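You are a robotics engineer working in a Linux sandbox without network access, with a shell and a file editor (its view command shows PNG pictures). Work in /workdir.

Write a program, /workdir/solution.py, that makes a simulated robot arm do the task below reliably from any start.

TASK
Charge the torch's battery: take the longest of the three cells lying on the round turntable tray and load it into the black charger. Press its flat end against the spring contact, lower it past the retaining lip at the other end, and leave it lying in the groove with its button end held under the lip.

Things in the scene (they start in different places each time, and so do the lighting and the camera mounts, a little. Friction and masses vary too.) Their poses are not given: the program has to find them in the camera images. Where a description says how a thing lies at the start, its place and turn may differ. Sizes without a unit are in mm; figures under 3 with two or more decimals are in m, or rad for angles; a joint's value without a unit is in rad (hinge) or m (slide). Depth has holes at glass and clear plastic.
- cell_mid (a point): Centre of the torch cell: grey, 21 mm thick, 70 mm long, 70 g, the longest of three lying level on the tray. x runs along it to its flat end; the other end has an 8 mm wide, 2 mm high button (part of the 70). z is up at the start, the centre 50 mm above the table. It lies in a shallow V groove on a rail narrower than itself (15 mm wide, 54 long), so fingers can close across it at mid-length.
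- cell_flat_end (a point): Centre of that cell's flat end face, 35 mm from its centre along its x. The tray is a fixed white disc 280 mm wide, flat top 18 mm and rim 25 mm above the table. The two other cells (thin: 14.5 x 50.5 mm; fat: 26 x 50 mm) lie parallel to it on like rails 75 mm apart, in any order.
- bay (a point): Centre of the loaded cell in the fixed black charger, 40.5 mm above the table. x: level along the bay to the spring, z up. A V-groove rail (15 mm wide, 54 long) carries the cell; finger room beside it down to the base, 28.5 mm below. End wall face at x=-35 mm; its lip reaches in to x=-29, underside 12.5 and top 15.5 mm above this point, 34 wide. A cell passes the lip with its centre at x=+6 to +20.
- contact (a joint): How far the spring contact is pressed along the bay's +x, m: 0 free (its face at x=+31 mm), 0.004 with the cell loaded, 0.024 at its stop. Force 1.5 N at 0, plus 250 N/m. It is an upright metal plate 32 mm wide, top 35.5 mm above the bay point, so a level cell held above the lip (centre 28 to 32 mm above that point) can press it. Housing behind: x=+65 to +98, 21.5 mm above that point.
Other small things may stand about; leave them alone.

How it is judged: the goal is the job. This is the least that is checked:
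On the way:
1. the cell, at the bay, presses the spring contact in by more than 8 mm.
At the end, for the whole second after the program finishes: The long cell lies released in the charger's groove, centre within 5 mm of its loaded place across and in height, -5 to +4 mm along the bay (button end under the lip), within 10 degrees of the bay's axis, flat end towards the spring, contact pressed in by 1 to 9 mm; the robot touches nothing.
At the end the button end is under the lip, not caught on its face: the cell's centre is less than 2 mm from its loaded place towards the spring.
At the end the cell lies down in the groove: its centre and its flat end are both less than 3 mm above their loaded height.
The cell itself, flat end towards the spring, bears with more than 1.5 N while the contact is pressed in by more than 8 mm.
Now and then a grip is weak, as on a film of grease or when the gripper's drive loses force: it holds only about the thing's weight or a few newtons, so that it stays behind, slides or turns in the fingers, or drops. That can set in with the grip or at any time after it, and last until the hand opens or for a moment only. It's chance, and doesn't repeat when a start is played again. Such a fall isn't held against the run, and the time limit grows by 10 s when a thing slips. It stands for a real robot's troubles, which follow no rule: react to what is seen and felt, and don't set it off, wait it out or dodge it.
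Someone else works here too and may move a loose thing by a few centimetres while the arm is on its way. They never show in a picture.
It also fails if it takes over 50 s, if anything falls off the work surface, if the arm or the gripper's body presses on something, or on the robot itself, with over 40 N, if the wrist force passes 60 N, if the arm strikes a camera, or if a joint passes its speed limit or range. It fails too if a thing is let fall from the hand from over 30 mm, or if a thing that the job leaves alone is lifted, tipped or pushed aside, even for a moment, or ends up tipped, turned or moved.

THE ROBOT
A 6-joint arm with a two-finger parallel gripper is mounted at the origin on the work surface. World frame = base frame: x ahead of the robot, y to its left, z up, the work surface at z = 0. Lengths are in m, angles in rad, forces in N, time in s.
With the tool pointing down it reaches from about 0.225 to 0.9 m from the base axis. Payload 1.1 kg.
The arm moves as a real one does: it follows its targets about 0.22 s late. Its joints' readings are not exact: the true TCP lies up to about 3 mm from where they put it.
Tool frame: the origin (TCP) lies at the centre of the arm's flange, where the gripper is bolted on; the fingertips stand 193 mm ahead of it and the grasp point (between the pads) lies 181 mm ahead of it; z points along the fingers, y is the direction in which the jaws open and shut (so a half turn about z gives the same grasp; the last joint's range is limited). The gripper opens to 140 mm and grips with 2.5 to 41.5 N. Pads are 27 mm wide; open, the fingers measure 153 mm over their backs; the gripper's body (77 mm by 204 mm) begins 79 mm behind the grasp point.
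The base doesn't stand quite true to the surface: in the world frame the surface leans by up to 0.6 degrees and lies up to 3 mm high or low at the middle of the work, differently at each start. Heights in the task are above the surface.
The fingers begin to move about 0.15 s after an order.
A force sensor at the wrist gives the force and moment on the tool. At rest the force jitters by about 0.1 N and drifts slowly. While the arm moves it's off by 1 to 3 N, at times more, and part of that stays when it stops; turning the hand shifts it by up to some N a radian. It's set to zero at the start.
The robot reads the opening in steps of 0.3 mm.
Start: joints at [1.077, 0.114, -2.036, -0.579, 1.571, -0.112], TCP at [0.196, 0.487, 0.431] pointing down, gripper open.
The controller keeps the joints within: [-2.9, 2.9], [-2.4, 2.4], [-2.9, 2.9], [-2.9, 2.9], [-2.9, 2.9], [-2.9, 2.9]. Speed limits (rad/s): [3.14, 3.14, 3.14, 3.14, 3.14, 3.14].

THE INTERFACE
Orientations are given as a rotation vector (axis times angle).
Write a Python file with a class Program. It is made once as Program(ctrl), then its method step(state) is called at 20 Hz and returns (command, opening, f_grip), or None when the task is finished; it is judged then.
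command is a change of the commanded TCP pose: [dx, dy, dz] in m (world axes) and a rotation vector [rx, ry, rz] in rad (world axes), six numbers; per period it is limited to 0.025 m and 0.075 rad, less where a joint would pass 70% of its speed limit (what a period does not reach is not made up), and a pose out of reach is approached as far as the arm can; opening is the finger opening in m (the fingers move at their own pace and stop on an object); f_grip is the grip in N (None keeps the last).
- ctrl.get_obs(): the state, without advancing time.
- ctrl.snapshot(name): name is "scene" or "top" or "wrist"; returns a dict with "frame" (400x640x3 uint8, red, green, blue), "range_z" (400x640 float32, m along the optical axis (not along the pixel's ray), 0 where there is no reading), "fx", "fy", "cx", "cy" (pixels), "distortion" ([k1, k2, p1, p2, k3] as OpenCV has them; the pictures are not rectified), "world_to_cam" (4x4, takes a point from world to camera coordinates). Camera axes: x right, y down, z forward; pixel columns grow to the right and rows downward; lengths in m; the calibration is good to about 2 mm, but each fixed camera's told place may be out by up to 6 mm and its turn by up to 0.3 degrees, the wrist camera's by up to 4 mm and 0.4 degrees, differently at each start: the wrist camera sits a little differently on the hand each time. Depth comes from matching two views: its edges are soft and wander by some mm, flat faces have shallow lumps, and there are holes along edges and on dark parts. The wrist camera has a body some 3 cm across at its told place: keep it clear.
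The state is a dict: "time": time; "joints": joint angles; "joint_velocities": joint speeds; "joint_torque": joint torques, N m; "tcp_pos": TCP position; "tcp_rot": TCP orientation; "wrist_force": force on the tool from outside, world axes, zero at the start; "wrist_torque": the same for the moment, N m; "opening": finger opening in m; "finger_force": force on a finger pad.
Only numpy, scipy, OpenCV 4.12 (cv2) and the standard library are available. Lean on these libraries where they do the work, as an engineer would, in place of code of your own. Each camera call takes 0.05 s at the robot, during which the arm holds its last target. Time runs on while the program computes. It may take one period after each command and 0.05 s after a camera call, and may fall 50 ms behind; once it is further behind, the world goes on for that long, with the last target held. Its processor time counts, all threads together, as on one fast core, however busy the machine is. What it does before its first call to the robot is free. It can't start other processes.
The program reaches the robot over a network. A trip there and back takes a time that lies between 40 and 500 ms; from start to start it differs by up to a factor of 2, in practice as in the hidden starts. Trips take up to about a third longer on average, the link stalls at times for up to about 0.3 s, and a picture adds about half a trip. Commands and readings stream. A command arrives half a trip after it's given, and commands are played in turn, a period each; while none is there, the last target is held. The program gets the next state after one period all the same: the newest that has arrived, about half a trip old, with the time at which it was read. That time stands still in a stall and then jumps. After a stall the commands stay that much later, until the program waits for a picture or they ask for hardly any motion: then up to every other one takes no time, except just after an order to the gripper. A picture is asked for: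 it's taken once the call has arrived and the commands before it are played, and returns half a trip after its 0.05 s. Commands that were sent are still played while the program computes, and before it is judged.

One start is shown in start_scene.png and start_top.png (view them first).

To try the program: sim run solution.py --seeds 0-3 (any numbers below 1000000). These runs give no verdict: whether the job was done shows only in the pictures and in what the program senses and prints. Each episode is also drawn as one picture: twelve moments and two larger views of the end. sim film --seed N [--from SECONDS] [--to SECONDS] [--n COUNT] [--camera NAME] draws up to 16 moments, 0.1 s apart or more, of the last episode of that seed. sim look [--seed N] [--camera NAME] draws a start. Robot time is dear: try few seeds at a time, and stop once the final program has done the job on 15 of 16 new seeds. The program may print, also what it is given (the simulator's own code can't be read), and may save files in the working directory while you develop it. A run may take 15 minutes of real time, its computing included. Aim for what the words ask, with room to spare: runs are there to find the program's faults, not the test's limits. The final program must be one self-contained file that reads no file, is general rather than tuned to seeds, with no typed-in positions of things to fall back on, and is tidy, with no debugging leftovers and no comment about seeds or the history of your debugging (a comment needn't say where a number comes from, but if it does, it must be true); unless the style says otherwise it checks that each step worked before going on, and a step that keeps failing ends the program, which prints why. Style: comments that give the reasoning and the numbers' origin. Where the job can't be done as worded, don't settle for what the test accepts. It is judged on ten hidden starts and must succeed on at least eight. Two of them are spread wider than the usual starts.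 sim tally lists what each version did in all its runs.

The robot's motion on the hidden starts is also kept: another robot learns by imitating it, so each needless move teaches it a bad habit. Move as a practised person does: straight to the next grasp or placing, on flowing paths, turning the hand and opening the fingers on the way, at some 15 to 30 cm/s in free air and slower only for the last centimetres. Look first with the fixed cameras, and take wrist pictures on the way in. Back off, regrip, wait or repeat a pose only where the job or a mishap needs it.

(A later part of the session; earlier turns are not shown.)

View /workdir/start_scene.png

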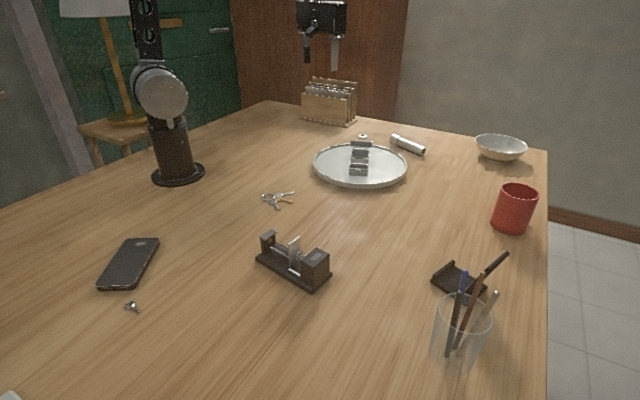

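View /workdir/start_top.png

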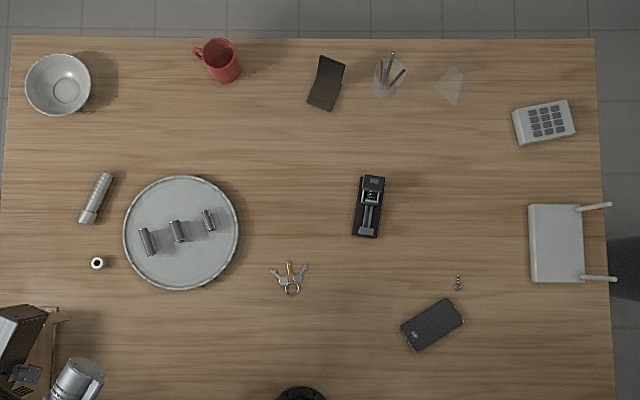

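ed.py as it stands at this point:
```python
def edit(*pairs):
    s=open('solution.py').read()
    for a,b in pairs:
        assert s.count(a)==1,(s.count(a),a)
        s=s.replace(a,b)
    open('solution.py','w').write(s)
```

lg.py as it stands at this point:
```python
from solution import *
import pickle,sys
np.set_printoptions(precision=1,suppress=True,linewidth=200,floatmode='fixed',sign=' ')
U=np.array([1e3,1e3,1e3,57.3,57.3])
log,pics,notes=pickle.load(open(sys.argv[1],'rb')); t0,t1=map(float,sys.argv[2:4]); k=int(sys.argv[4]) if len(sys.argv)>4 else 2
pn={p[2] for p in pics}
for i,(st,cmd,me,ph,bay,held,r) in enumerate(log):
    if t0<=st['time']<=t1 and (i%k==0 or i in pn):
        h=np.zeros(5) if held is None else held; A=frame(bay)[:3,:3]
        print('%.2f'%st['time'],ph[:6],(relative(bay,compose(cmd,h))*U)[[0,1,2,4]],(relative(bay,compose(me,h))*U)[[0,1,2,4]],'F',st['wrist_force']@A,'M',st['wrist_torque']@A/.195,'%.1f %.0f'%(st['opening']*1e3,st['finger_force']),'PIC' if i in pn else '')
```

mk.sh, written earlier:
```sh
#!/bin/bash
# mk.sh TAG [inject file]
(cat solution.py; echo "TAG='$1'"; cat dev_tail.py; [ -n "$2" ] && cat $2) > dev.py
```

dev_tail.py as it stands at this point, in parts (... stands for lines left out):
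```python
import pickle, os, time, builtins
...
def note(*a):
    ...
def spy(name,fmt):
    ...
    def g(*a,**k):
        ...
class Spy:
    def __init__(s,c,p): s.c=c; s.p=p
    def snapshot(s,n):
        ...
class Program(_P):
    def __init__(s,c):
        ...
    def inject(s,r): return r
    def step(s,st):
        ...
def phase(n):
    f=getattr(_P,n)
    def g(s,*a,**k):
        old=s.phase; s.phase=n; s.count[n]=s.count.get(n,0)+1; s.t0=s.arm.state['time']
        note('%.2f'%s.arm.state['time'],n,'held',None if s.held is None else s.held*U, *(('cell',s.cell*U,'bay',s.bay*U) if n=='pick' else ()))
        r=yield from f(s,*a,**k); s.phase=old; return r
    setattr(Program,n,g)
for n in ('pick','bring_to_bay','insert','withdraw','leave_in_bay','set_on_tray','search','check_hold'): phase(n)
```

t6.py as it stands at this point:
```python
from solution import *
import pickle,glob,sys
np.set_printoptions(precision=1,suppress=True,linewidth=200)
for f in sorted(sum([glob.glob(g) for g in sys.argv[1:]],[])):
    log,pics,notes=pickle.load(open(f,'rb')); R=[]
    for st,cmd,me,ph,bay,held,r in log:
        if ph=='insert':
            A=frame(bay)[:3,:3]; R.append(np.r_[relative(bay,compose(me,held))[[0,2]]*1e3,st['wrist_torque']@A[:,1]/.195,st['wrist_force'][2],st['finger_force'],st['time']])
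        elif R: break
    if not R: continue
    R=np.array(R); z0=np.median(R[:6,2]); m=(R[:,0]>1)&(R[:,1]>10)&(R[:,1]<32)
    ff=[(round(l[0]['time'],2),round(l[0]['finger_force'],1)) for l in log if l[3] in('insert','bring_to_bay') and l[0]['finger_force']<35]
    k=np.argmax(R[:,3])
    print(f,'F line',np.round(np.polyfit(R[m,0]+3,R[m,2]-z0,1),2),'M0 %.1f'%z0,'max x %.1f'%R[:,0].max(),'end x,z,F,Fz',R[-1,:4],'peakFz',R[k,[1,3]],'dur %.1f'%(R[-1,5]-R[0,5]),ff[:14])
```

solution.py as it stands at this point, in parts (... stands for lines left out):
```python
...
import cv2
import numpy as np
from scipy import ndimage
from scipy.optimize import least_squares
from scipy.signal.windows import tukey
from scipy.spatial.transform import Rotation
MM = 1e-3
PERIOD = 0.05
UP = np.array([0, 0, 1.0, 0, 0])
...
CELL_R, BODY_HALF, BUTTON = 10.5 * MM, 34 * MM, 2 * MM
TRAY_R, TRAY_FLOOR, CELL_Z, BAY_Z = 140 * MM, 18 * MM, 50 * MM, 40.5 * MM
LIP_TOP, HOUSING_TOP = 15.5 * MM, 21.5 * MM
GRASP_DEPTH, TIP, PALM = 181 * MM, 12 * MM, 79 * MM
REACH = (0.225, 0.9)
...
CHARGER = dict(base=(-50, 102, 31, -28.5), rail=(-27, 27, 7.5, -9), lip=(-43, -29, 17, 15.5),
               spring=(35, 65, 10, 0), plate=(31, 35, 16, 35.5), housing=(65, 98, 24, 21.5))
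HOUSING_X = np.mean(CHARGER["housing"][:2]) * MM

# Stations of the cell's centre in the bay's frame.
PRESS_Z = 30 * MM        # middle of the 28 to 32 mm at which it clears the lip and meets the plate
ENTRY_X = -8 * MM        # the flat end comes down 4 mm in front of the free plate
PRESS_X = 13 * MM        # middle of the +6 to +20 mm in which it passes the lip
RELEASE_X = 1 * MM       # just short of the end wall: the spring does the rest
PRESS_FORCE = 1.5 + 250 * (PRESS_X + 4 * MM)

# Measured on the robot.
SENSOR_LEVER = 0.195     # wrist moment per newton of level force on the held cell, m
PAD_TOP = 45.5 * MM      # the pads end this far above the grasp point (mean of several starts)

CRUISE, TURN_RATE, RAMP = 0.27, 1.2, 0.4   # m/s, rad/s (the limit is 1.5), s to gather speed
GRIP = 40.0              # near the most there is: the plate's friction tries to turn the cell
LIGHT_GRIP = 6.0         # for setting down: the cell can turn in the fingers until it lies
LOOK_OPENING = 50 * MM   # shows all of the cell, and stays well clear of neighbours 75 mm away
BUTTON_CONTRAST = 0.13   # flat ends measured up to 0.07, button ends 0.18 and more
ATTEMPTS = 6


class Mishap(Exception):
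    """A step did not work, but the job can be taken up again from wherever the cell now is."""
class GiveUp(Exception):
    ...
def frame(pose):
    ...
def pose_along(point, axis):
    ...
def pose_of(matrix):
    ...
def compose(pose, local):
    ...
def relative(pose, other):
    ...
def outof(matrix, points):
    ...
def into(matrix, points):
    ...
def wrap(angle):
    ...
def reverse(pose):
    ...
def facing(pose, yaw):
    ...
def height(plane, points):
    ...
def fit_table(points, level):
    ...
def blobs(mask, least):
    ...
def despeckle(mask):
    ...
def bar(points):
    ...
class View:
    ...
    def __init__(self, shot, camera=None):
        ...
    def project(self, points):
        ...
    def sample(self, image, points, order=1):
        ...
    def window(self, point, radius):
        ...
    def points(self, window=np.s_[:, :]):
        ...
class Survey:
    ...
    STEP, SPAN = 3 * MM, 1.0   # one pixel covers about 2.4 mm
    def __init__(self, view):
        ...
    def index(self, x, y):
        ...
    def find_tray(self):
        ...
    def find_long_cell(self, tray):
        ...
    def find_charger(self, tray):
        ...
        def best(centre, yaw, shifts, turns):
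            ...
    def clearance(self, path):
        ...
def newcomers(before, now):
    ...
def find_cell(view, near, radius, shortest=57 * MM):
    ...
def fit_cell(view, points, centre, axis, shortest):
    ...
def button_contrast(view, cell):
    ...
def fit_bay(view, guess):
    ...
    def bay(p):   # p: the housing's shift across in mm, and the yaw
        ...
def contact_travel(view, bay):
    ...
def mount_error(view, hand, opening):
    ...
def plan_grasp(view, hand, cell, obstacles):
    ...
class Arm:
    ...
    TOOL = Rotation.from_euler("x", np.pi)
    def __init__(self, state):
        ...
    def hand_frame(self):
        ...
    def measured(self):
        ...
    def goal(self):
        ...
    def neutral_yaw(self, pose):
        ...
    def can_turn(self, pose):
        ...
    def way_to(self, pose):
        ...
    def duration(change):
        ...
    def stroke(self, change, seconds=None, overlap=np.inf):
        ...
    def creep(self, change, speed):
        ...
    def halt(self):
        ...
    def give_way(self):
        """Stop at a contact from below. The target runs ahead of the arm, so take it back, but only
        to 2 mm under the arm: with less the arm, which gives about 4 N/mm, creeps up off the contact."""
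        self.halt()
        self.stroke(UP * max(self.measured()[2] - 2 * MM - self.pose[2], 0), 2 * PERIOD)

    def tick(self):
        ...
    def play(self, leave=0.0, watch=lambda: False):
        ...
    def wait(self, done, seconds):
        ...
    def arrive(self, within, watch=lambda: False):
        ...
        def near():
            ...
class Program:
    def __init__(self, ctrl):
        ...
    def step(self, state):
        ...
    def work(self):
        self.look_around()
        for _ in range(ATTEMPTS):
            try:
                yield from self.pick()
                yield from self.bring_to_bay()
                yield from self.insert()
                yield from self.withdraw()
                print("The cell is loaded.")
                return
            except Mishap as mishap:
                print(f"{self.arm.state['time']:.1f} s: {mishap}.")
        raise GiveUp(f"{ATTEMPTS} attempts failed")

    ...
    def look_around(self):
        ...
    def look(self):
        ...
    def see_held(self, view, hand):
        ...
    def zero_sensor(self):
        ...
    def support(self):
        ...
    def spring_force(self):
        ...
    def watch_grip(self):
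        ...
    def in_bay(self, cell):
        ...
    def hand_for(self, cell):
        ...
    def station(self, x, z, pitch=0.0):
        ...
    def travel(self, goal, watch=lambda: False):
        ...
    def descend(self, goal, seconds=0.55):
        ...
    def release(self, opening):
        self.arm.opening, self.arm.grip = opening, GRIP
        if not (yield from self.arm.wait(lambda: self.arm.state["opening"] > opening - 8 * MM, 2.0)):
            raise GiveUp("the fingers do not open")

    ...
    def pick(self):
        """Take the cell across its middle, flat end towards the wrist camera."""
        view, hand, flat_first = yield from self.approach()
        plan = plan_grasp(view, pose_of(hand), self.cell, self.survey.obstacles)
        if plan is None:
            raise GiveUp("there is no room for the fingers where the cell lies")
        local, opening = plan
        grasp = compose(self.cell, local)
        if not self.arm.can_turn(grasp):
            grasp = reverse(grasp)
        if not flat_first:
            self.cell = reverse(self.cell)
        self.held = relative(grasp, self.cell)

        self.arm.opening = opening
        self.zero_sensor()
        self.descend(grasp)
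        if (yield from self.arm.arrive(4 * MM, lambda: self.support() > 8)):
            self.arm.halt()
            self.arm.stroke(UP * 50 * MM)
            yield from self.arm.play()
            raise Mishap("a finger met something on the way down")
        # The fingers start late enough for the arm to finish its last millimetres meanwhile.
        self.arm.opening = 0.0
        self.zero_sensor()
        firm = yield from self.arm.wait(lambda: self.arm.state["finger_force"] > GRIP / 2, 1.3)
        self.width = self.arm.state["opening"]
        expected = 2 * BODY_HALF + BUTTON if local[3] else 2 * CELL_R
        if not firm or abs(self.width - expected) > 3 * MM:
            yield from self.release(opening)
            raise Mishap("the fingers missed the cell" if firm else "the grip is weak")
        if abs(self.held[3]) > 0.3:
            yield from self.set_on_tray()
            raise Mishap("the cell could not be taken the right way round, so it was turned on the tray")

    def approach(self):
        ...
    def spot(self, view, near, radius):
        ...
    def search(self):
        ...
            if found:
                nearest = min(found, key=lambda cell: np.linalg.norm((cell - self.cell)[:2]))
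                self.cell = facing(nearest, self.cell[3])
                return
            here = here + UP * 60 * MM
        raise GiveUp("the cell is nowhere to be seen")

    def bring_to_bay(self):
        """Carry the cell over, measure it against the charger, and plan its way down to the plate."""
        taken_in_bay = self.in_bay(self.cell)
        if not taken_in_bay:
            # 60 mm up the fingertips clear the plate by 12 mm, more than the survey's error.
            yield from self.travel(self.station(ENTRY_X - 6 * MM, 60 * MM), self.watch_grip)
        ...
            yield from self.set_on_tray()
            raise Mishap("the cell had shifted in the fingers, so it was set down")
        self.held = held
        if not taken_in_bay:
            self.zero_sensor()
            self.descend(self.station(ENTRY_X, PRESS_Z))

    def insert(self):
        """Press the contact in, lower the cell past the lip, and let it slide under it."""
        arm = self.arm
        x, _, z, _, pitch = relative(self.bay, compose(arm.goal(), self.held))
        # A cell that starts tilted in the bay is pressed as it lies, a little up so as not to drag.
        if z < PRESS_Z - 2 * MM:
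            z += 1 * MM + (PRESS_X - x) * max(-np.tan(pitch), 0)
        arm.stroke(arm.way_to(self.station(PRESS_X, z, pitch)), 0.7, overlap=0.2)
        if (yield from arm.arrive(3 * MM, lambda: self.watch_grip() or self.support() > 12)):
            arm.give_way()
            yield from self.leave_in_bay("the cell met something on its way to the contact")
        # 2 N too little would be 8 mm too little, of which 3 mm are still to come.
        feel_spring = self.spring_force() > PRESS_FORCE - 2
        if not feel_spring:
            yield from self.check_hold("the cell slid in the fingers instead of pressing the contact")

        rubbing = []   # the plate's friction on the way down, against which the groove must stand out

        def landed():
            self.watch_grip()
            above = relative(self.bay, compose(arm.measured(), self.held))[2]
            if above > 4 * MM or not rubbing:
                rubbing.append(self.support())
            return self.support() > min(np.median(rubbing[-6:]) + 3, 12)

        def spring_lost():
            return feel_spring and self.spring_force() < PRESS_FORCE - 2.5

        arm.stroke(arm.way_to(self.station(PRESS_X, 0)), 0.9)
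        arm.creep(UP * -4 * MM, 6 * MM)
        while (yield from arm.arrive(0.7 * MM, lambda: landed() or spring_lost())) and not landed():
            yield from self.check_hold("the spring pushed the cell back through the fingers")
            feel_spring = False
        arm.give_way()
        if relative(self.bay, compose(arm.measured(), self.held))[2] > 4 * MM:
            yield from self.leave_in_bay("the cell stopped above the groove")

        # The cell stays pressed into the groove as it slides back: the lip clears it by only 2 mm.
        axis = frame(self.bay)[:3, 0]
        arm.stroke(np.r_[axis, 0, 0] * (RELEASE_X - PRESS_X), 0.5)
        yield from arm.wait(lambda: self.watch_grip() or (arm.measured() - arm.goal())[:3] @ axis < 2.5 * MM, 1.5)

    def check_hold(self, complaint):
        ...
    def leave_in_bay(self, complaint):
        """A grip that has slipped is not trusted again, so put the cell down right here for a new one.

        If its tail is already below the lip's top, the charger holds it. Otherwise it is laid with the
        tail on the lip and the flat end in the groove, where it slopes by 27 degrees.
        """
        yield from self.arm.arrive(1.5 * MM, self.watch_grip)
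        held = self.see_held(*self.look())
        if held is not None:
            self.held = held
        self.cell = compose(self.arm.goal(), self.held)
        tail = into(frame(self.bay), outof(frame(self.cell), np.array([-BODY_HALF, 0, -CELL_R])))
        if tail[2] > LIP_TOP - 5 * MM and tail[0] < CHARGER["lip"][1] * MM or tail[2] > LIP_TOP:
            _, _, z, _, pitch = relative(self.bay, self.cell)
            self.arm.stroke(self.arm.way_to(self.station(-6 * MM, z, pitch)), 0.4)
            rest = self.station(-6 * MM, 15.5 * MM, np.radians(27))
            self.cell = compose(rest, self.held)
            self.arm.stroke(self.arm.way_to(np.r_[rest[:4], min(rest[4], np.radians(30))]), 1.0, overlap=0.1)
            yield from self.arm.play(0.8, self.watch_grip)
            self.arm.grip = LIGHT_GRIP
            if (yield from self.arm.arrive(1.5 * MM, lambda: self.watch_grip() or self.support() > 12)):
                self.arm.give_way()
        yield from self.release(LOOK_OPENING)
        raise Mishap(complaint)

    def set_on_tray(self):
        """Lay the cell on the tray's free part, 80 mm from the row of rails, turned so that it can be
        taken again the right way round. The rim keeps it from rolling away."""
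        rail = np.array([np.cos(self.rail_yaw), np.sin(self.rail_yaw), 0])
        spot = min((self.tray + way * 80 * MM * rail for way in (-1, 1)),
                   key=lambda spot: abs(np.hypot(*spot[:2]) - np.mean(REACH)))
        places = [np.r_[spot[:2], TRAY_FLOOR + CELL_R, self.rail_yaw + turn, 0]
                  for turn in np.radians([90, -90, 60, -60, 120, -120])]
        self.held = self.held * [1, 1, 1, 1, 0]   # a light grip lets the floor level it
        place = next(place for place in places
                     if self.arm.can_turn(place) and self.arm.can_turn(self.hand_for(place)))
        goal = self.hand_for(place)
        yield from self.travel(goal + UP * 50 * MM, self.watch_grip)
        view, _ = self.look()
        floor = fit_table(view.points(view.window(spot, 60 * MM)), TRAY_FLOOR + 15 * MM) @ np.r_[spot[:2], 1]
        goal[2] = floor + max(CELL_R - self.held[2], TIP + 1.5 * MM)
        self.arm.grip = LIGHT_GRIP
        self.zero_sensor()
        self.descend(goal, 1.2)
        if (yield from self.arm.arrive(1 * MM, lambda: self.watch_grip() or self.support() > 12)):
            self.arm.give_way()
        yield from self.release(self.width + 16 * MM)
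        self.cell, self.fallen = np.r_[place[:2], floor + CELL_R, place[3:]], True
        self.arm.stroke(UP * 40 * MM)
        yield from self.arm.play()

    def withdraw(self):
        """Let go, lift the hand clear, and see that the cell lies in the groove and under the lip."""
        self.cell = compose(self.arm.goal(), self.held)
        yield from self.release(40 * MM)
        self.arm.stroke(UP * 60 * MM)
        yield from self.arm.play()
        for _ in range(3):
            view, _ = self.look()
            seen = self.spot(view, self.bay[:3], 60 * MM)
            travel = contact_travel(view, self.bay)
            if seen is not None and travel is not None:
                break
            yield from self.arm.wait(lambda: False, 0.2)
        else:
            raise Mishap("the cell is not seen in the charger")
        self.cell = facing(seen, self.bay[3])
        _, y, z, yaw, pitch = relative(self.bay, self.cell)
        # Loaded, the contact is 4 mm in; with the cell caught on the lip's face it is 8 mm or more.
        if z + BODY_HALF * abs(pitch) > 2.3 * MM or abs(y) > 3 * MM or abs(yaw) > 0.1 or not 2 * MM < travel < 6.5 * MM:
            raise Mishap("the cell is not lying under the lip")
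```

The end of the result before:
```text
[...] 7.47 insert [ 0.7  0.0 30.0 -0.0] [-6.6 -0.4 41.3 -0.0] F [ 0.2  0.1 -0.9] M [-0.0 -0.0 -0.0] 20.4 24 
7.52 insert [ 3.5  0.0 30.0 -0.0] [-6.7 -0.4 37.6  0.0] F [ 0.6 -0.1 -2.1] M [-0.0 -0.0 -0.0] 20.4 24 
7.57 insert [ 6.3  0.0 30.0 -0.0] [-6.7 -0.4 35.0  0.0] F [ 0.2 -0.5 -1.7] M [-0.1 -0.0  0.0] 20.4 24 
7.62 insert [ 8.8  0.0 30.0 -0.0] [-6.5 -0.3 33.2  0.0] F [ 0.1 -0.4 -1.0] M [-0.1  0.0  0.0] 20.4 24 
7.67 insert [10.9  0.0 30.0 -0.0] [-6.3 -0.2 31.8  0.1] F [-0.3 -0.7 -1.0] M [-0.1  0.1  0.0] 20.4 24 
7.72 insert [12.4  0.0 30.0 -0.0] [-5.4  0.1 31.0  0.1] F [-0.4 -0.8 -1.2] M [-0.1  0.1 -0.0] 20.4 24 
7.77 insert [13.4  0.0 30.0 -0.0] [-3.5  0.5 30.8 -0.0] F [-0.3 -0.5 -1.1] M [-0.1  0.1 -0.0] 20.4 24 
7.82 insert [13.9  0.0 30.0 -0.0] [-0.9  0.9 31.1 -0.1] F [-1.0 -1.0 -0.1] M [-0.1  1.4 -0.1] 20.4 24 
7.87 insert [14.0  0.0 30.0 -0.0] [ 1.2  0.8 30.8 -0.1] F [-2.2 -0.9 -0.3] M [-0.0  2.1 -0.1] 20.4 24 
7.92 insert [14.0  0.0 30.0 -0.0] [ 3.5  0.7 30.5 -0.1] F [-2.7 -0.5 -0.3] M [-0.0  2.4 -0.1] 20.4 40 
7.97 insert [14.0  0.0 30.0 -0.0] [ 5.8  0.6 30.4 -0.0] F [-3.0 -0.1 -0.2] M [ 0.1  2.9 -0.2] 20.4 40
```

```bash
cd /workdir; python3 - <<'E'
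from ed import edit
edit(
("PRESS_X = 13 * MM        # middle of the +6 to +20 mm in which it passes the lip","PRESS_X = 14 * MM        # it passes the lip at +6 to +20 mm; under load it ends up 1 to 3 mm short"),
("RELEASE_X = 1 * MM       # just short of the end wall: the spring does the rest","RELEASE_X = 2.5 * MM     # under the lip and just short of the end wall: the spring does the rest"),
('''        yield from arm.wait(lambda: self.watch_grip() or (arm.measured() - arm.goal())[:3] @ axis < 2.5 * MM, 1.5)
''','''
        def home():   # nearly there, or the end wall already outweighs the spring
            self.watch_grip()
            return (arm.measured() - arm.goal())[:3] @ axis < 2.5 * MM or self.spring_force() < -1.5

        yield from arm.wait(home, 1.5)
'''),
('> GRIP / 2, 1.3)','> GRIP / 4, 1.3)'),
('''        # 2 N too little would be 8 mm too little, of which 3 mm are still to come.
        feel_spring = self.spring_force() > PRESS_FORCE - 2
''','''        # With 3 mm still to come, a good grip feels 1 to 1.6 N less than the full force here.
        feel_spring = self.spring_force() > PRESS_FORCE - 2.2
'''),
)
E
cat > i_weak.py <<'E'
def inject(s,r):
    if s.count.get('pick')==1 and s.phase in('bring_to_bay','insert','check_hold','leave_in_bay') and r[1]==0: return r[0],r[1],2.5
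    return r
Program.inject=inject
E
./mk.sh w i_weak.py; sim run dev.py --seeds 9-11
```

```text
seed 9: ran (13.22 s, 0.05 s of it while the program computed)
  peaks (forces smoothed over 0.04 s; joint_speed as a share of its limit): {'wrist_N': 16.08, 'joint_speed': 0.21}
  printed:
        mount_error [ 0.  -1.1  0.5]
    0.00 pick held None cell [444.7 -26.1  50.   26.7  -0. ] bay [642.7 110.7  40.5  20.    0. ]
        find_cell [443.  -26.   51.7  25.6   0.3]
        button_contrast 0.021
        plan_grasp (array([0., 0., 0., 0., 0.]), 0.049)
    4.45 bring_to_bay held [-0.  0.  0.  0. -0.]
        fit_bay [633.1 112.1  40.4  20.    0.1]
        find_cell [619.2  97.  121.2  20.6  -0.7]
    6.00 insert held [-2.4 -0.3 -1.3  0.  -0.5]
    10.77 withdraw held [-2.4 -0.3 -1.3  0.  -0.5]
        find_cell [632.  112.8  41.2  20.1   0.1]
        contact_travel 4.9
    The cell is loaded.
    final cell in bay [-0.8  1.1  0.8  0.1  0. ]
    /workdir/data/w_476_-93.pkl
seed 10: ran (13.02 s)
  peaks (forces smoothed over 0.04 s; joint_speed as a share of its limit): {'wrist_N': 30.18, 'joint_speed': 0.15}
  printed:
        mount_error [ 0.   3.3 -0.9]
    0.00 pick held None cell [485.9 306.1  50.   11.3  -0. ] bay [ 610.8 -138.8   40.5   15.     0. ]
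        find_cell [482.8 308.9  53.7  15.8   0.4]
        button_contrast 0.016
        plan_grasp (array([0., 0., 0., 0., 0.]), 0.049)
    3.48 bring_to_bay held [ 0.  0.  0. -0.  0.]
        fit_bay [ 608.2 -135.3   41.5   16.5    0.1]
        find_cell [ 595.4 -131.1  122.2   15.    -0.2]
    5.93 insert held [ 0.1 -0.7 -0.7  0.  -0.1]
    10.64 withdraw held [ 0.1 -0.7 -0.7  0.  -0.1]
        find_cell [ 607.5 -135.6   42.2   18.1    0.3]
        contact_travel 5.2
    The cell is loaded.
    final cell in bay [-0.8 -0.1  0.7  1.6  0.2]
    /workdir/data/w_503_236.pkl
seed 11: ran (19.32 s)
  peaks (forces smoothed over 0.04 s; joint_speed as a share of its limit): {'wrist_N': 13.01, 'joint_speed': 0.4}
  printed:
        mount_error [ 0.  -0.7 -0.8]
    0.00 pick held None cell [487.7  42.7  50.  -58.8  -0. ] bay [ 591.1 -142.3   40.5  -16.     0. ]
        find_cell [491.7  46.1  48.5 124.7   0.5]
        button_contrast 0.007
        plan_grasp (array([0., 0., 0., 0., 0.]), 0.049)
    4.17 bring_to_bay held [ 0.  0.  0. -0. -0.]
        fit_bay [ 589.9 -136.7   39.8  -15.6   -0.3]
        find_cell [ 574.2 -126.9  120.8  -17.7   -0.1]
    5.62 insert held [ 0.5 -0.3 -1.   0.   0.2]
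    8.61 check_hold held [ 0.5 -0.3 -1.   0.   0.2]
        find_cell [ 590.7 -136.7   39.5  -16.1   -0.3]
    8.61 leave_in_bay held [ 0.5 -0.3 -1.   0.   0.2]
        find_cell [ 590.8 -136.6   39.5  -15.9   -0.6]
    9.3 s: the spring pushed the cell back through the fingers.
    9.28 pick held [-14.4  -0.3   2.   -0.   -0. ] cell [ 589.9 -136.7   38.8  -15.6   -0.5] bay [ 589.9 -136.7   39.8  -15.6   -0.3]
        find_cell [ 587.7 -135.8   39.6  -16.2   -0.4]
        plan_grasp (array([0., 0., 0., 0., 0.]), 0.049)
    10.36 bring_to_bay held [ 0.  0.  0. -0. -0.]
        fit_bay [ 590.1 -136.2   39.5  -16.1   -0.3]
        find_cell [ 589.3 -136.3   39.8  -15.3   -0.7]
    10.36 insert held [ 1.3 -0.3  0.2  0.  -0.3]
    12.30 check_hold held [ 1.3 -0.3  0.2  0.  -0.3]
        find_cell [ 590.3 -137.7   40.1  -15.6   -0.2]
    12.30 leave_in_bay held [ 1.3 -0.3  0.2  0.  -0.3]
        find_cell [ 590.6 -137.5   39.9  -14.8   -0.4]
    13.0 s: the spring pushed the cell back through the fingers.
    12.98 pick held [-13.1  -0.5   0.3   0.   -0.4] cell [ 590.4 -136.9   38.8  -15.6   -0.4] bay [ 589.9 -136.7   39.8  -15.6   -0.3]
        find_cell [ 587.4 -135.9   39.7  -15.8   -0.2]
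        plan_grasp (array([0., 0., 0., 0., 0.]), 0.049)
    14.07 bring_to_bay held [ 0. -0.  0.  0.  0.]
        fit_bay [ 590.5 -136.3   39.5  -16.    -0.3]
        find_cell [ 589.1 -136.2   39.7  -15.4   -0.4]
    14.07 insert held [ 1.4 -0.4 -0.   0.  -0.2]
    16.95 withdraw held [ 1.4 -0.4 -0.   0.  -0.2]
        find_cell [ 590.4 -136.4   39.9  -15.8   -0.5]
        contact_travel 5.4
    The cell is loaded.
    final cell in bay [ 0.4  0.4  0.  -0.2 -0.3]
    /workdir/data/w_548_88.pkl
seed 9 drawn, picture: /workdir/pics/film_22_9.png
seed 10 drawn, picture: /workdir/pics/film_22_10.png
seed 11 drawn, picture: /workdir/pics/film_22_11.png
3 run
```

```bash
cd /workdir; python3 lg.py data/w_548_88.pkl 7.2 13.2 3; echo; python3 lg.py data/w_503_236.pkl 7.4 11 3;echo;  python3 lg.py data/w_476_-93.pkl 7.4 11 3; sim tally
```

```text
7.26 insert [15.0 -0.0 20.7  0.0] [ 14.3   0.1  29.4   0.1] F [-5.2  0.3  0.3] M [-0.0  4.9 -0.2] 20.9 3 
7.41 insert [15.0 -0.0 12.2  0.0] [ 14.8   0.0  27.1   0.0] F [-5.6  0.1  0.0] M [ 0.1  5.2 -0.2] 20.9 2 
7.56 insert [15.0 -0.0  4.4  0.0] [15.5 -0.0 21.5 -0.1] F [-5.8  0.1  0.5] M [ 0.1  5.3 -0.1] 20.9 2 
7.71 insert [15.0 -0.0  0.2  0.0] [15.8 -0.0 13.7 -0.1] F [-5.5  0.4  0.4] M [-0.0  5.2 -0.1] 20.9 2 
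7.86 insert [15.0 -0.0 -1.1  0.0] [15.7 -0.0  6.2 -0.0] F [-5.1  0.2  0.0] M [-0.0  5.2 -0.3] 20.9 2 
8.01 insert [15.0 -0.0 -2.0  0.0] [15.6 -0.0  1.5 -0.0] F [-5.5  0.2  0.2] M [ 0.1  5.1 -0.1] 20.9 2 
8.16 insert [15.0 -0.0 -2.9  0.0] [15.9  0.1 -0.3 -0.1] F [-4.5  0.7  1.4] M [ 0.5  4.7 -0.2] 20.9 2 
8.31 insert [15.0 -0.0 -3.7  0.0] [16.4  0.2 -0.7 -0.2] F [-4.2  1.0  2.2] M [ 0.8  4.2 -0.1] 20.9 2 
8.46 insert [15.0 -0.0 -4.0  0.0] [16.4  0.3 -1.5 -0.2] F [-3.9  0.8  3.0] M [ 0.9  3.5 -0.2] 20.9 2 
8.61 leave_ [15.0 -0.0 -4.0  0.0] [16.2  0.3 -2.5 -0.2] F [-3.5  0.7  3.3] M [ 0.7  3.1 -0.2] 20.9 2 PIC
8.79 leave_ [ 0.0 -0.0 -1.1 -0.2] [ 0.9  0.3 -0.3 -0.4] F [-3.3  0.9  4.0] M [ 0.7  2.6 -0.1] 20.9 2 PIC
9.03 leave_ [ 0.0 -0.0 -1.1 -0.2] [ 0.6  0.3 -0.6 -0.3] F [-4.0  1.0  5.6] M [ 1.0  3.6 -0.1] 20.4 40 
9.18 leave_ [ 0.0 -0.0 -1.1 -0.2] [ 0.5  0.0 -0.8 -0.3] F [-0.8 -0.6  0.1] M [-0.2  0.1  0.0] 24.0 0 
9.28 pick [13.9  0.3 -3.0 -0.2] [14.8  0.4 -3.1 -0.2] F [-0.5 -0.3  0.2] M [-0.1 -0.0  0.0] 42.1 0 PIC
9.46 pick [11.8  0.3 -2.9 -0.1] [14.8  0.4 -3.2 -0.2] F [-0.5 -0.0  0.3] M [ 0.0 -0.1  0.1] 49.7 0 
9.61 pick [ 0.4  0.3 -1.9 -0.1] [14.4  0.4 -3.4 -0.2] F [-0.3  0.2  0.4] M [-0.1 -0.2  0.0] 50.0 0 
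9.76 pick [-2.3  0.3 -0.6 -0.1] [10.0  0.6 -4.2 -0.0] F [-0.5  0.4 -0.0] M [-0.1 -0.2 -0.0] 49.0 0 
9.91 pick [-2.3  0.3 -0.3 -0.1] [ 2.0  0.5 -2.6 -0.0] F [-0.9 -0.2  0.1] M [ 0.0  0.0  0.0] 49.0 0 
10.06 pick [-2.3  0.3 -0.3 -0.1] [-1.2  0.3 -0.7 -0.1] F [-0.3  0.2  0.4] M [-0.0 -0.0 -0.0] 49.0 0 
10.21 pick [-2.3  0.3 -0.3 -0.1] [-1.8  0.3 -0.3 -0.1] F [-0.1  0.0  0.1] M [-0.0 -0.1  0.1] 45.4 0 
10.36 insert [-0.9 -0.1 -0.1 -0.4] [-0.7  0.2  0.0 -0.4] F [-0.3  1.5  1.0] M [ 1.2 -0.0 -0.0] 20.4 40 PIC
10.65 insert [ 1.4 -0.1  0.1 -0.4] [-0.7  0.2  0.0 -0.4] F [ 0.3  1.8 -0.1] M [ 1.6 -0.7  0.1] 20.4 40 
10.80 insert [ 7.0 -0.0  0.5 -0.4] [-0.7  0.1  0.1 -0.4] F [ 0.4  2.0 -0.4] M [ 1.7 -0.9  0.1] 20.4 40 
10.95 insert [12.6 -0.0  0.9 -0.4] [ 0.3 -0.1  0.1 -0.3] F [-3.7  1.7  1.0] M [ 1.6  3.4  0.1] 20.4 40 
11.10 insert [14.9 -0.0  1.0 -0.4] [ 5.5 -0.3  0.2 -0.3] F [-5.4  2.2  1.1] M [ 2.2  4.8  0.1] 20.4 40 
11.25 insert [15.0 -0.0  1.0 -0.4] [10.4 -0.5  0.3 -0.3] F [-6.4  1.7  1.8] M [ 2.0  6.2 -0.2] 20.4 40 
11.40 insert [15.0 -0.0  1.0 -0.4] [12.7 -0.6  0.3 -0.2] F [-7.0  1.9  2.3] M [ 1.9  6.8 -0.3] 20.4 40 
11.55 insert [15.0 -0.0  0.9 -0.3] [13.3 -0.6  0.3 -0.2] F [-7.3  1.9  2.4] M [ 1.8  6.9 -0.3] 20.4 40 
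11.70 insert [15.0 -0.0  0.6 -0.2] [13.5 -0.6  0.3 -0.2] F [-7.2  2.0  2.4] M [ 1.8  7.0 -0.3] 20.4 40 
11.85 insert [15.0  0.0  0.3 -0.1] [13.6 -0.6  0.3 -0.2] F [-7.5  1.9  3.0] M [ 1.7  7.0 -0.3] 20.4 40 
12.00 insert [15.0  0.0  0.1 -0.0] [13.8 -0.6  0.2 -0.1] F [-7.3  2.0  3.8] M [ 1.8  7.0 -0.3] 20.4 40 
12.15 insert [15.0  0.0 -0.6 -0.0] [14.1 -0.6  0.2 -0.1] F [-7.6  2.0  4.4] M [ 1.8  7.2 -0.3] 20.4 40 
12.30 leave_ [15.0  0.0 -1.1 -0.0] [14.5 -0.7  0.2 -0.0] F [-2.2  1.1 -0.2] M [ 1.0  1.8  0.0] 20.7 22 PIC
12.49 leave_ [ 0.5 -0.1 -1.0 -0.1] [ 0.8 -0.6  0.2 -0.2] F [-5.5  2.3  5.9] M [ 2.2  5.4 -0.3] 20.4 40 PIC
12.73 leave_ [ 0.5 -0.1 -1.0 -0.1] [ 1.0 -0.5  0.1 -0.2] F [-5.9  2.3  6.4] M [ 2.3  5.9 -0.5] 20.4 40 
12.88 leave_ [ 0.5 -0.1 -1.0 -0.1] [ 1.2 -0.9  0.0 -0.2] F [-0.5 -0.7  0.1] M [-0.5  0.0 -0.0] 24.0 0 
12.98 pick [13.1  0.3 -1.3  0.3] [14.7 -0.4 -0.6  0.1] F [-0.5 -0.1  0.0] M [-0.1 -0.1  0.1] 42.1 0 PIC
13.17 pick [11.0  0.3 -1.3  0.2] [14.6 -0.3 -0.8  0.2] F [-0.3  0.2  0.2] M [ 0.0 -0.0 -0.0] 49.7 0 

7.43 insert [15.0  0.0 27.4 -0.0] [13.8 -0.3 29.8  0.1] F [-5.4 -0.2  0.1] M [-0.2  5.5  0.0] 20.9 2 
7.59 insert [15.0  0.0 20.7 -0.0] [14.3 -0.3 29.6  0.1] F [-5.0  0.3  0.7] M [-0.0  5.2 -0.0] 20.9 2 
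7.74 insert [15.0  0.0 12.2 -0.0] [14.6 -0.2 27.1  0.1] F [-5.0 -0.1  1.0] M [ 0.1  5.4 -0.0] 20.9 3 
7.89 insert [15.0  0.0  4.4 -0.0] [15.2 -0.6 21.7 -0.0] F [-5.5  0.2  0.3] M [-0.0  5.5  0.0] 20.9 3 
8.04 insert [15.0  0.0  0.2 -0.0] [15.3 -0.7 13.8  0.0] F [-5.2 -0.2  0.3] M [ 0.1  5.3 -0.1] 20.9 3 
8.18 insert [15.0  0.0 -1.1 -0.0] [15.2 -0.6  6.6  0.0] F [-5.2  0.7  0.9] M [-0.0  5.3  0.0] 20.9 3 
8.33 insert [15.0  0.0 -2.0 -0.0] [15.1 -0.5  1.7  0.1] F [-5.2  0.4  0.6] M [ 0.0  5.4  0.0] 20.9 3 
8.49 insert [15.0  0.0 -2.9 -0.0] [15.6 -0.7  0.0 -0.1] F [-4.1 -0.0  2.0] M [-0.2  4.7  0.1] 20.9 2 
8.64 insert [15.0  0.0 -3.7 -0.0] [16.0 -1.0 -0.5 -0.2] F [-4.2 -0.5  3.3] M [-0.9  4.4 -0.1] 20.9 2 
8.79 insert [15.0  0.0 -4.0 -0.0] [16.2 -1.2 -1.3 -0.2] F [-3.7 -1.9  2.9] M [-2.1  3.9 -0.1] 20.9 2 
8.94 insert [15.0  0.0 -4.0 -0.0] [15.8 -1.0 -2.5 -0.1] F [-3.8 -2.7  3.0] M [-3.0  3.6 -0.1] 20.9 2 
9.09 insert [15.0  0.0 -4.0 -0.0] [15.3 -0.6 -3.4 -0.1] F [-3.6 -3.5  3.1] M [-3.4  3.8 -0.1] 20.9 2 
9.24 insert [15.0  0.0 -4.0 -0.0] [15.3 -0.5 -3.5 -0.1] F [-3.8 -3.3  3.2] M [-3.3  4.0 -0.1] 20.9 2 
9.38 insert [15.0  0.0 -4.0 -0.0] [15.3 -0.5 -3.6 -0.1] F [-3.7 -3.4  3.1] M [-3.4  3.9 -0.1] 20.9 2 
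9.53 insert [15.0  0.0 -4.0 -0.0] [15.2 -0.5 -3.6 -0.1] F [-3.8 -3.2  3.2] M [-3.4  3.9 -0.1] 20.9 2 
9.69 insert [15.0  0.0 -4.0 -0.0] [15.3 -0.5 -3.5 -0.1] F [-3.9 -3.4  3.1] M [-3.4  4.0 -0.1] 20.9 2 
9.84 insert [15.0  0.0 -4.0 -0.0] [15.3 -0.5 -3.6 -0.1] F [-3.8 -3.3  3.1] M [-3.4  3.9 -0.1] 20.9 2 
9.99 insert [15.0  0.0 -4.0 -0.0] [15.2 -0.5 -3.6 -0.1] F [-3.9 -3.4  3.1] M [-3.2  3.9 -0.0] 20.9 2 
10.14 insert [15.0  0.0 -4.0 -0.0] [15.3 -0.6 -3.5 -0.1] F [-3.9 -3.3  3.1] M [-3.3  3.8 -0.1] 20.9 2 
10.28 insert [14.2  0.0 -4.0 -0.0] [15.3 -0.5 -3.6 -0.1] F [-3.7 -3.3  3.0] M [-3.3  3.9 -0.1] 20.9 2 
10.43 insert [ 9.3  0.0 -4.0 -0.0] [15.3 -0.5 -3.6 -0.1] F [-3.8 -3.6  3.0] M [-3.3  4.0 -0.1] 20.9 2 
10.59 insert [ 4.3  0.0 -4.0 -0.0] [14.9 -0.1 -3.8 -0.2] F [ 1.3 -5.0  0.5] M [-5.3 -1.0  0.1] 20.9 2 
10.73 withdr [ 3.5  0.0 -4.0 -0.0] [13.5 -0.2 -3.0 -0.4] F [ 13.2 -10.9 -12.6] M [-11.1 -12.7   0.2] 20.4 40 
10.89 withdr [ 3.5  0.0 -4.0 -0.0] [10.9  0.6 -3.1 -0.6] F [ 1.9 -0.9 -0.4] M [-0.6 -0.8  0.0] 24.0 0 

7.42 insert [ 15.0   0.0  29.5   0.0] [13.4  0.1 30.1 -0.0] F [-5.3 -0.7 -0.3] M [-0.1  4.8  0.0] 20.9 2 
7.57 insert [ 15.0   0.0  25.6   0.0] [14.7  0.1 30.3 -0.0] F [-5.3 -0.5 -0.8] M [-0.2  4.9  0.1] 20.9 2 
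7.72 insert [ 15.0   0.0  17.8   0.0] [15.2  0.1 30.0 -0.0] F [-5.4 -0.3  0.3] M [-0.1  4.9  0.1] 20.9 2 
7.87 insert [ 15.0   0.0   9.3   0.0] [15.8  0.1 27.1 -0.1] F [-5.6 -0.2 -0.4] M [ 0.0  5.2  0.1] 20.9 2 
8.02 insert [ 15.0   0.0   2.6   0.0] [16.5 -0.0 20.8 -0.2] F [-5.5 -0.4 -0.1] M [ 0.0  5.4  0.1] 20.9 2 
8.17 insert [15.0  0.0 -0.5  0.0] [16.4 -0.0 12.7 -0.2] F [-5.7 -0.3  0.2] M [-0.0  5.2  0.0] 20.9 3 
8.32 insert [15.0  0.0 -1.4  0.0] [16.2  0.0  5.6 -0.1] F [-5.7 -0.3  0.3] M [-0.1  5.1  0.1] 20.9 3 
8.47 insert [15.0  0.0 -2.3  0.0] [16.2  0.0  1.7 -0.1] F [-5.6 -0.2 -0.1] M [-0.1  5.2  0.1] 20.9 3 
8.62 insert [15.0  0.0 -3.1  0.0] [16.4 -0.0  0.2 -0.2] F [-5.2  0.1  1.0] M [ 0.0  4.8  0.1] 20.9 2 
8.77 insert [15.0  0.0 -4.0  0.0] [16.9 -0.2 -0.2 -0.3] F [-4.8 -0.5  2.0] M [-0.6  4.4  0.0] 20.9 2 
8.92 insert [15.0  0.0 -4.0  0.0] [17.0 -0.3 -0.9 -0.3] F [-4.1 -2.1  2.8] M [-2.0  3.8  0.0] 20.9 2 
9.07 insert [15.0  0.0 -4.0  0.0] [16.6 -0.2 -2.0 -0.3] F [-4.0 -2.8  2.6] M [-2.6  3.3  0.0] 20.9 2 
9.22 insert [15.0  0.0 -4.0  0.0] [16.1 -0.1 -2.7 -0.2] F [-4.1 -3.1  3.1] M [-3.0  3.5 -0.0] 20.9 2 
9.37 insert [15.0  0.0 -4.0  0.0] [15.9 -0.1 -3.0 -0.2] F [-3.7 -3.1  2.8] M [-2.9  3.4 -0.0] 20.9 2 
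9.52 insert [15.0  0.0 -4.0  0.0] [15.8 -0.0 -3.1 -0.1] F [-3.9 -3.2  3.1] M [-3.2  3.3  0.0] 20.9 2 
9.67 insert [15.0  0.0 -4.0  0.0] [15.7  0.1 -3.2 -0.1] F [-3.9 -3.4  2.7] M [-3.1  3.4 -0.1] 20.9 2 
9.82 insert [15.0  0.0 -4.0  0.0] [15.6  0.1 -3.3 -0.1] F [-4.1 -3.3  3.0] M [-3.2  3.6 -0.1] 20.9 2 
9.97 insert [15.0  0.0 -4.0  0.0] [15.7  0.1 -3.3 -0.1] F [-4.0 -3.1  2.9] M [-3.2  3.5 -0.0] 20.9 2 
10.12 insert [15.0  0.0 -4.0  0.0] [15.7  0.1 -3.3 -0.1] F [-4.0 -3.5  3.0] M [-3.3  3.5 -0.0] 20.9 2 
10.27 insert [15.0  0.0 -4.0  0.0] [15.6  0.1 -3.3 -0.1] F [-4.0 -3.5  2.9] M [-3.3  3.6  0.0] 20.9 2 
10.42 insert [13.0  0.0 -4.0  0.0] [15.6  0.2 -3.3 -0.1] F [-4.1 -3.6  2.5] M [-3.2  3.5 -0.1] 20.9 2 
10.57 insert [ 7.2  0.0 -4.0  0.0] [15.5  0.2 -3.4 -0.1] F [-3.7 -3.0  2.8] M [-3.1  3.2  0.0] 20.9 2 
10.72 insert [ 3.7  0.0 -4.0  0.0] [13.7  0.7 -4.2 -0.1] F [ 0.1 -4.2 -0.3] M [-4.1 -1.0  0.3] 20.9 2 
10.87 withdr [ 3.5  0.0 -4.0  0.0] [11.2  0.6 -3.0 -0.4] F [14.5 -6.9 -9.8] M [ -6.2 -16.2  -0.1] 20.4 40 
version 1, probe.py: 4 runs, on seeds 0-3; peak wrist force 0 N, highest fall 0 mm, largest shift of a thing to be left alone 0 mm
version 2, probe2.py: 3 runs, on seeds 0-2; peak wrist force 21 N, highest fall 0 mm, largest shift of a thing to be left alone 0 mm
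version 3, probe3.py: 3 runs, on seeds 1,11,18; peak wrist force 8 N, highest fall 0 mm, largest shift of a thing to be left alone 0 mm
version 4, dev.py: 3 runs, on seeds 0-2; peak wrist force 10 N, highest fall 0 mm, largest shift of a thing to be left alone 0 mm
version 5, dev.py: 6 runs, on seeds 3-8; peak wrist force 13 N, highest fall 0 mm, largest shift of a thing to be left alone 0 mm
version 6, dev.py: 3 runs, on seeds 9-11; peak wrist force 30 N, highest fall 0 mm, largest shift of a thing to be left alone 0 mm
The program as it stands hasn't run.
```

```bash
cd /workdir; python3 - <<'E'
s=open('solution.py').read()
a=s.index("    def insert(self):"); b=s.index("    def set_on_tray(self):")
s=s[:a]+'''    def press(self):
        """Press the contact in with the flat end. Returns whether the spring is felt as it should be."""
        x, _, z, _, pitch = relative(self.bay, compose(self.arm.goal(), self.held))
        if z < PRESS_Z - 2 * MM:   # taken in the bay: press it as it lies, lifted so as not to drag
            z += 1.5 * MM + (PRESS_X - x) * max(-np.tan(pitch), 0)
        self.arm.stroke(self.arm.way_to(self.station(PRESS_X, z, pitch)), 0.7, overlap=0.2)
        if (yield from self.arm.arrive(3 * MM, lambda: self.watch_grip() or self.support() > HARD)):
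            self.arm.give_way()
            yield from self.leave_in_bay("the cell met something on its way to the contact")
        # With 3 mm still to come, a good grip feels 1 to 1.6 N less than the full force here.
        felt = self.spring_force() > PRESS_FORCE - 2.2
        if not felt and self.has_slid():
            yield from self.leave_in_bay("the cell slid in the fingers instead of pressing the contact")
        return felt

    def seat(self, trust_force):
        """Lower the cell past the lip until the groove is felt, and slide it back under the lip."""
        arm = self.arm
        rubbing = [self.support()]   # the plate's friction, against which the groove must stand out

        def above():
            return relative(self.bay, compose(arm.measured(), self.held))[2]

        def landed():
            self.watch_grip()
            if above() < 4 * MM:
                return self.support() > np.median(rubbing[-6:]) + 2.5
            rubbing.append(self.support())
            return self.support() > HARD

        def eventful():
            return landed() or trust_force and self.spring_force() < PRESS_FORCE - 2.7

        arm.stroke(arm.way_to(self.station(PRESS_X, 0)), 0.9)
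        arm.creep(UP * -4 * MM, 6 * MM)
        while (yield from arm.wait(eventful, len(arm.plan) * PERIOD + 0.4)) and not landed():
            if self.has_slid():
                x, _, z, _, _ = relative(self.bay, self.cell)
                if x < 4 * MM and z < 2 * MM:   # it was low enough, so the spring has finished the job
                    return
                yield from self.leave_in_bay("the spring pushed the cell back through the fingers")
            trust_force = False
        arm.give_way()
        if above() > 4 * MM:
            yield from self.leave_in_bay("the cell stopped above the groove")

        # The cell stays pressed into the groove as it slides back: the lip clears it by only 2 mm.
        arm.stroke(arm.way_to(self.station(RELEASE_X, min(above() - PRELOAD, -1 * MM))), 0.5)
        axis = frame(self.bay)[:3, 0]

        def to_go():
            return (arm.measured() - arm.goal())[:3] @ axis

        def at_wall():
            return self.watch_grip() or self.spring_force() < -1.5

        yield from arm.wait(lambda: at_wall() or to_go() < 2.5 * MM, 1.5)
        if at_wall():
            arm.stroke(np.r_[axis, 0, 0] * max(to_go() - 1 * MM, 0), 2 * PERIOD)

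    def has_slid(self):
        """The spring feels too weak: let a picture tell a slip from a drift of the sensor."""
        view, hand = self.look()
        held = self.see_held(view, hand)
        if held is not None:
            if np.linalg.norm((held - self.held)[:3]) < 2.5 * MM and abs(held[4] - self.held[4]) < 0.1:
                return False
            self.held = held
        self.arm.halt()
        self.cell = compose(pose_of(hand), self.held)
        return True

    def leave_in_bay(self, complaint):
        """A grip that has slipped is not trusted again, so put the cell down right here for a new one.

        If its tail is already down past the lip, the charger holds it. Otherwise it is laid with the
        tail on the lip and the flat end in the groove, where it slopes by 27 degrees.
        """
        yield from self.arm.arrive(2.5 * MM, lambda: self.watch_grip() or self.support() > HARD)
        self.has_slid()
        self.cell = compose(self.arm.measured(), self.held)
        x, _, z, _, pitch = relative(self.bay, self.cell)
        if z + BODY_HALF * np.sin(pitch) - CELL_R > LIP_TOP - 2 * MM:
            if x > -4 * MM:   # let the spring out first, or it would shoot the cell over the lip
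                self.arm.stroke(self.arm.way_to(self.station(-6 * MM, z, pitch)), 0.4)
            rest = self.station(-6 * MM, 15.5 * MM, np.radians(27))
            self.cell = compose(rest, self.held)
            self.arm.stroke(self.arm.way_to(np.r_[rest[:4], min(rest[4], np.radians(30))]), 1.0, overlap=0.1)
            yield from self.arm.play(0.6, self.watch_grip)
            self.arm.grip = LIGHT_GRIP
            if (yield from self.arm.arrive(2.5 * MM, lambda: self.watch_grip() or self.support() > HARD)):
                self.arm.give_way()
        yield from self.release(LOOK_OPENING)
        raise Mishap(complaint)

'''+s[b:]
open('solution.py','w').write(s)
from ed import edit
edit(
("                yield from self.insert()\n","                spring_felt = yield from self.press()\n                yield from self.seat(spring_felt)\n"),
("self.arm.opening, self.arm.grip = opening, GRIP\n","self.arm.opening = opening\n"),
("        self.arm.opening = 0.0\n","        self.arm.opening, self.arm.grip = 0.0, GRIP\n"),
('''        """Stop at a contact from below. The target runs ahead of the arm, so take it back, but only
        to 2 mm under the arm: with less the arm, which gives about 4 N/mm, creeps up off the contact."""
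''','''        """Stop at a contact from below. The target runs ahead of the arm, so take it back."""
'''),
("self.measured()[2] - 2 * MM - self.pose[2]","self.measured()[2] - PRELOAD - self.pose[2]"),
("LOOK_OPENING = 50","PRELOAD = 2 * MM         # about 5 N on this springy arm; with none it creeps 1 mm up off a contact\nHARD = 10.0              # N: well above the sensor's error in motion, far below the 40 N allowed\nLOOK_OPENING = 50"),
("self.support() > 8)","self.support() > HARD)"),
("self.support() > 12)","self.support() > HARD)"),
("        self.cell = compose(self.arm.goal(), self.held)\n        yield from self.release(40 * MM)","        self.cell = self.bay\n        yield from self.release(40 * MM)"),
)
E
sed -i "s/'insert','withdraw','leave_in_bay','set_on_tray','search','check_hold'/'press','seat','withdraw','leave_in_bay','set_on_tray','search'/" dev_tail.py
sed -i "s/ph=='insert'/ph in('press','seat')/; s/in('insert',/in('press','seat',/" t6.py
cat > i_slide.py <<'E'
def inject(s,r):
    if s.count.get('pick')==1 and s.phase in('press',) and r[1]==0 and 0<s.arm.state['time']-s.t0 and relative(s.bay,compose(s.arm.pose,s.held))[0]>-.003: return r[0],0.02095,2.5
    if s.count.get('pick')==1 and s.phase in('seat','leave_in_bay') and r[1]==0: return r[0],0,2.5
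    return r
Program.inject=inject
E
./mk.sh s i_slide.py; sim run dev.py --seeds 12-13
```

```text
seed 12: ran (42.0 s)
  peaks (forces smoothed over 0.04 s; joint_speed as a share of its limit): {'wrist_N': 13.39, 'joint_speed': 0.53}
  printed:
        mount_error [0.  0.9 1.9]
    0.00 pick held None cell [439.5 -27.6  50.   12.2  -0. ] bay [514.4 303.5  40.5 -17.    0. ]
        find_cell [442.4 -29.7  52.6  14.5  -0.1]
        button_contrast 0.024
        plan_grasp (array([0., 0., 0., 0., 0.]), 0.049)
    4.30 bring_to_bay held [ 0.  0.  0.  0. -0.]
        fit_bay [511.1 300.7  42.  -16.8  -0.3]
        find_cell [499.9 294.2 122.  -15.2  -0.3]
    6.30 press held [-0.9 -0.2 -1.4  0.  -0.2]
        find_cell [512.1 300.5  68.2 -17.   -1.2]
    7.58 leave_in_bay held [-13.6  -0.3  -6.5  -0.   -0.8]
        find_cell [512.2 300.4  68.  -16.9  -0.3]
    11.1 s: the cell slid in the fingers instead of pressing the contact.
    11.06 pick held [-13.6  -0.3  -6.5  -0.   -0.8] cell [506.3 302.1  57.5 -16.8  26.7] bay [511.1 300.7  42.  -16.8  -0.3]
        find_cell None
    11.06 search held [-13.6  -0.3  -6.5  -0.   -0.8]
        newcomers []
        newcomers []
        find_cell [505.4 303.3  57.5 -19.3  27. ]
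        find_cell [501.7 304.8  59.5 -18.1  26.5]
        find_cell None
    13.43 search held [-13.6  -0.3  -6.5  -0.   -0.8]
        newcomers []
        newcomers [array([511.9, 296.5,  69.9,  97.6,   0. ])]
        find_cell [506.1 302.   56.9 -19.   26.3]
        find_cell [501.3 304.7  59.6 -19.1  26.5]
        find_cell None
    17.06 search held [-13.6  -0.3  -6.5  -0.   -0.8]
        newcomers []
        newcomers [array([508.3, 294.2,  72.9, 121.7,   0. ])]
        find_cell [505.1 302.8  57.6 -19.1  26.4]
        find_cell [501.5 304.7  59.5 -19.5  26.7]
    20.0 s: the cell was not found at rest.
    20.02 pick held [-13.6  -0.3  -6.5  -0.   -0.8] cell [501.5 304.7  59.5 -19.5  26.7] bay [511.1 300.7  42.  -16.8  -0.3]
        find_cell None
    20.02 search held [-13.6  -0.3  -6.5  -0.   -0.8]
        newcomers []
        newcomers [array([513.1, 294.2,  70.4,  97.4,   0. ])]
        find_cell [506.4 301.5  56.5 -19.3  26.5]
        find_cell [501.2 304.4  59.6 -18.8  26.8]
        find_cell [501.2 304.7  59.7 -18.   26.7]
        button_contrast 0.02
        plan_grasp (array([0., 0., 0., 0., 0.]), 0.049)
    25.02 bring_to_bay held [0. 0. 0. 0. 0.]
        fit_bay [512.3 300.4  41.3 -17.3  -0.4]
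        find_cell None
        fit_bay [512.5 300.3  41.3 -17.2  -0.4]
        find_cell None
        fit_bay [512.2 300.4  41.3 -17.2  -0.4]
        find_cell None
    26.32 set_on_tray held [0. 0. 0. 0. 0.]
    32.4 s: the cell had shifted in the fingers, so it was set down.
    32.41 pick held [0. 0. 0. 0. 0.] cell [536.2 -86.1  32.1 102.2   0. ] bay [511.1 300.7  42.  -16.8  -0.3]
        find_cell [534.1 -75.6  32.1 101.3   0.3]
        find_cell [534.3 -75.9  32.1 101.3  -0. ]
        button_contrast 0.028
        plan_grasp (array([0. , 0. , 4.9, 0. , 0. ]), 0.049)
    34.00 bring_to_bay held [ 0.   0.  -4.9 -0.  -0. ]
        fit_bay [511.2 300.8  42.1 -16.9  -0.3]
        find_cell [499.2 294.2 123.7 -12.6  -0.4]
    36.40 press held [-0.3 -0.2 -6.6  0.   0.1]
    37.74 seat held [-0.3 -0.2 -6.6  0.   0.1]
    39.64 withdraw held [-0.3 -0.2 -6.6  0.   0.1]
        find_cell [510.7 301.   42.4 -16.2  -0.1]
        contact_travel 5.3
    The cell is loaded.
    final cell in bay [-0.6 -0.   0.3  0.7  0.2]
    /workdir/data/s_457_-102.pkl
seed 13: ran (31.31 s, 0.11 s of it while the program computed)
  peaks (forces smoothed over 0.04 s; joint_speed as a share of its limit): {'wrist_N': 12.9, 'joint_speed': 0.52}
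  printed:
        mount_error [ 0.  -1.4  1.6]
    0.00 pick held None cell [ 478.7 -212.2   50.   -12.1   -0. ] bay [604.7 143.   40.5 -24.    0. ]
        find_cell [ 478.2 -214.    52.   -15.7   -0.1]
        button_contrast 0.029
        plan_grasp (array([0., 0., 0., 0., 0.]), 0.049)
    5.08 bring_to_bay held [ 0. -0.  0. -0. -0.]
        fit_bay [596.4 139.7  42.6 -21.9   0.1]
        find_cell [589.9 136.4 121.8 -24.2  -0.2]
    7.17 press held [ 0.4 -0.4 -0.8 -0.  -0.1]
        find_cell [598.2 139.1  68.5 -22.2  -0.5]
    8.65 leave_in_bay held [-11.9  -0.5  -5.2  -0.   -0.7]
        find_cell [598.1 139.2  68.3 -22.3  -0.4]
    10.7 s: the cell slid in the fingers instead of pressing the contact.
    10.71 pick held [-11.9  -0.5  -5.2  -0.   -0.7] cell [591.8 141.5  58.1 -21.9  27.2] bay [596.4 139.7  42.6 -21.9   0.1]
        find_cell None
    10.71 search held [-11.9  -0.5  -5.2  -0.   -0.7]
        newcomers []
        newcomers [array([595.2, 116.3,  71.1, 142.2,   0. ])]
        find_cell [589.  142.3  58.5 -20.8  29.8]
        find_cell [585.5 144.   61.1 -20.2  29.2]
        find_cell [585.  144.4  61.4 -20.   29.7]
        button_contrast 0.0
        plan_grasp (array([0., 0., 0., 0., 0.]), 0.049)
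    14.82 bring_to_bay held [ 0.  0.  0.  0. -0.]
        fit_bay [598.1 139.9  42.  -22.1   0.1]
        find_cell None
        fit_bay [598.3 139.8  42.1 -22.2   0.1]
        find_cell None
        fit_bay [598.2 139.9  42.  -22.1   0.1]
        find_cell None
    16.18 set_on_tray held [ 0.  0.  0.  0. -0.]
    20.7 s: the cell had shifted in the fingers, so it was set down.
    20.69 pick held [ 0.  0.  0.  0. -0.] cell [ 560.2 -230.8   30.1   77.9    0. ] bay [596.4 139.7  42.6 -21.9   0.1]
        find_cell [ 563.  -221.9   29.9   78.6   -0.3]
        find_cell [ 562.9 -222.1   30.    78.    -0.5]
        button_contrast 0.057
        plan_grasp (array([0., 0., 5., 0., 0.]), 0.049)
    22.35 bring_to_bay held [ 0.  0. -5. -0.  0.]
        fit_bay [597.  139.6  42.7 -22.1   0.1]
        find_cell [584.3 132.7 125.5 -18.2  -0.3]
    24.55 press held [ 0.2 -0.5 -5.6  0.  -0.2]
    26.11 seat held [ 0.2 -0.5 -5.6  0.  -0.2]
    28.81 withdraw held [ 0.2 -0.5 -5.6  0.  -0.2]
        find_cell [596.3 139.5  42.8 -20.8   0.4]
        contact_travel 5.2
    The cell is loaded.
    final cell in bay [-0.6 -0.3  0.1  1.3  0.3]
    /workdir/data/s_482_-213.pkl
seed 12 drawn, picture: /workdir/pics/film_24_12.png
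seed 13 drawn, picture: /workdir/pics/film_24_13.png
2 run
```

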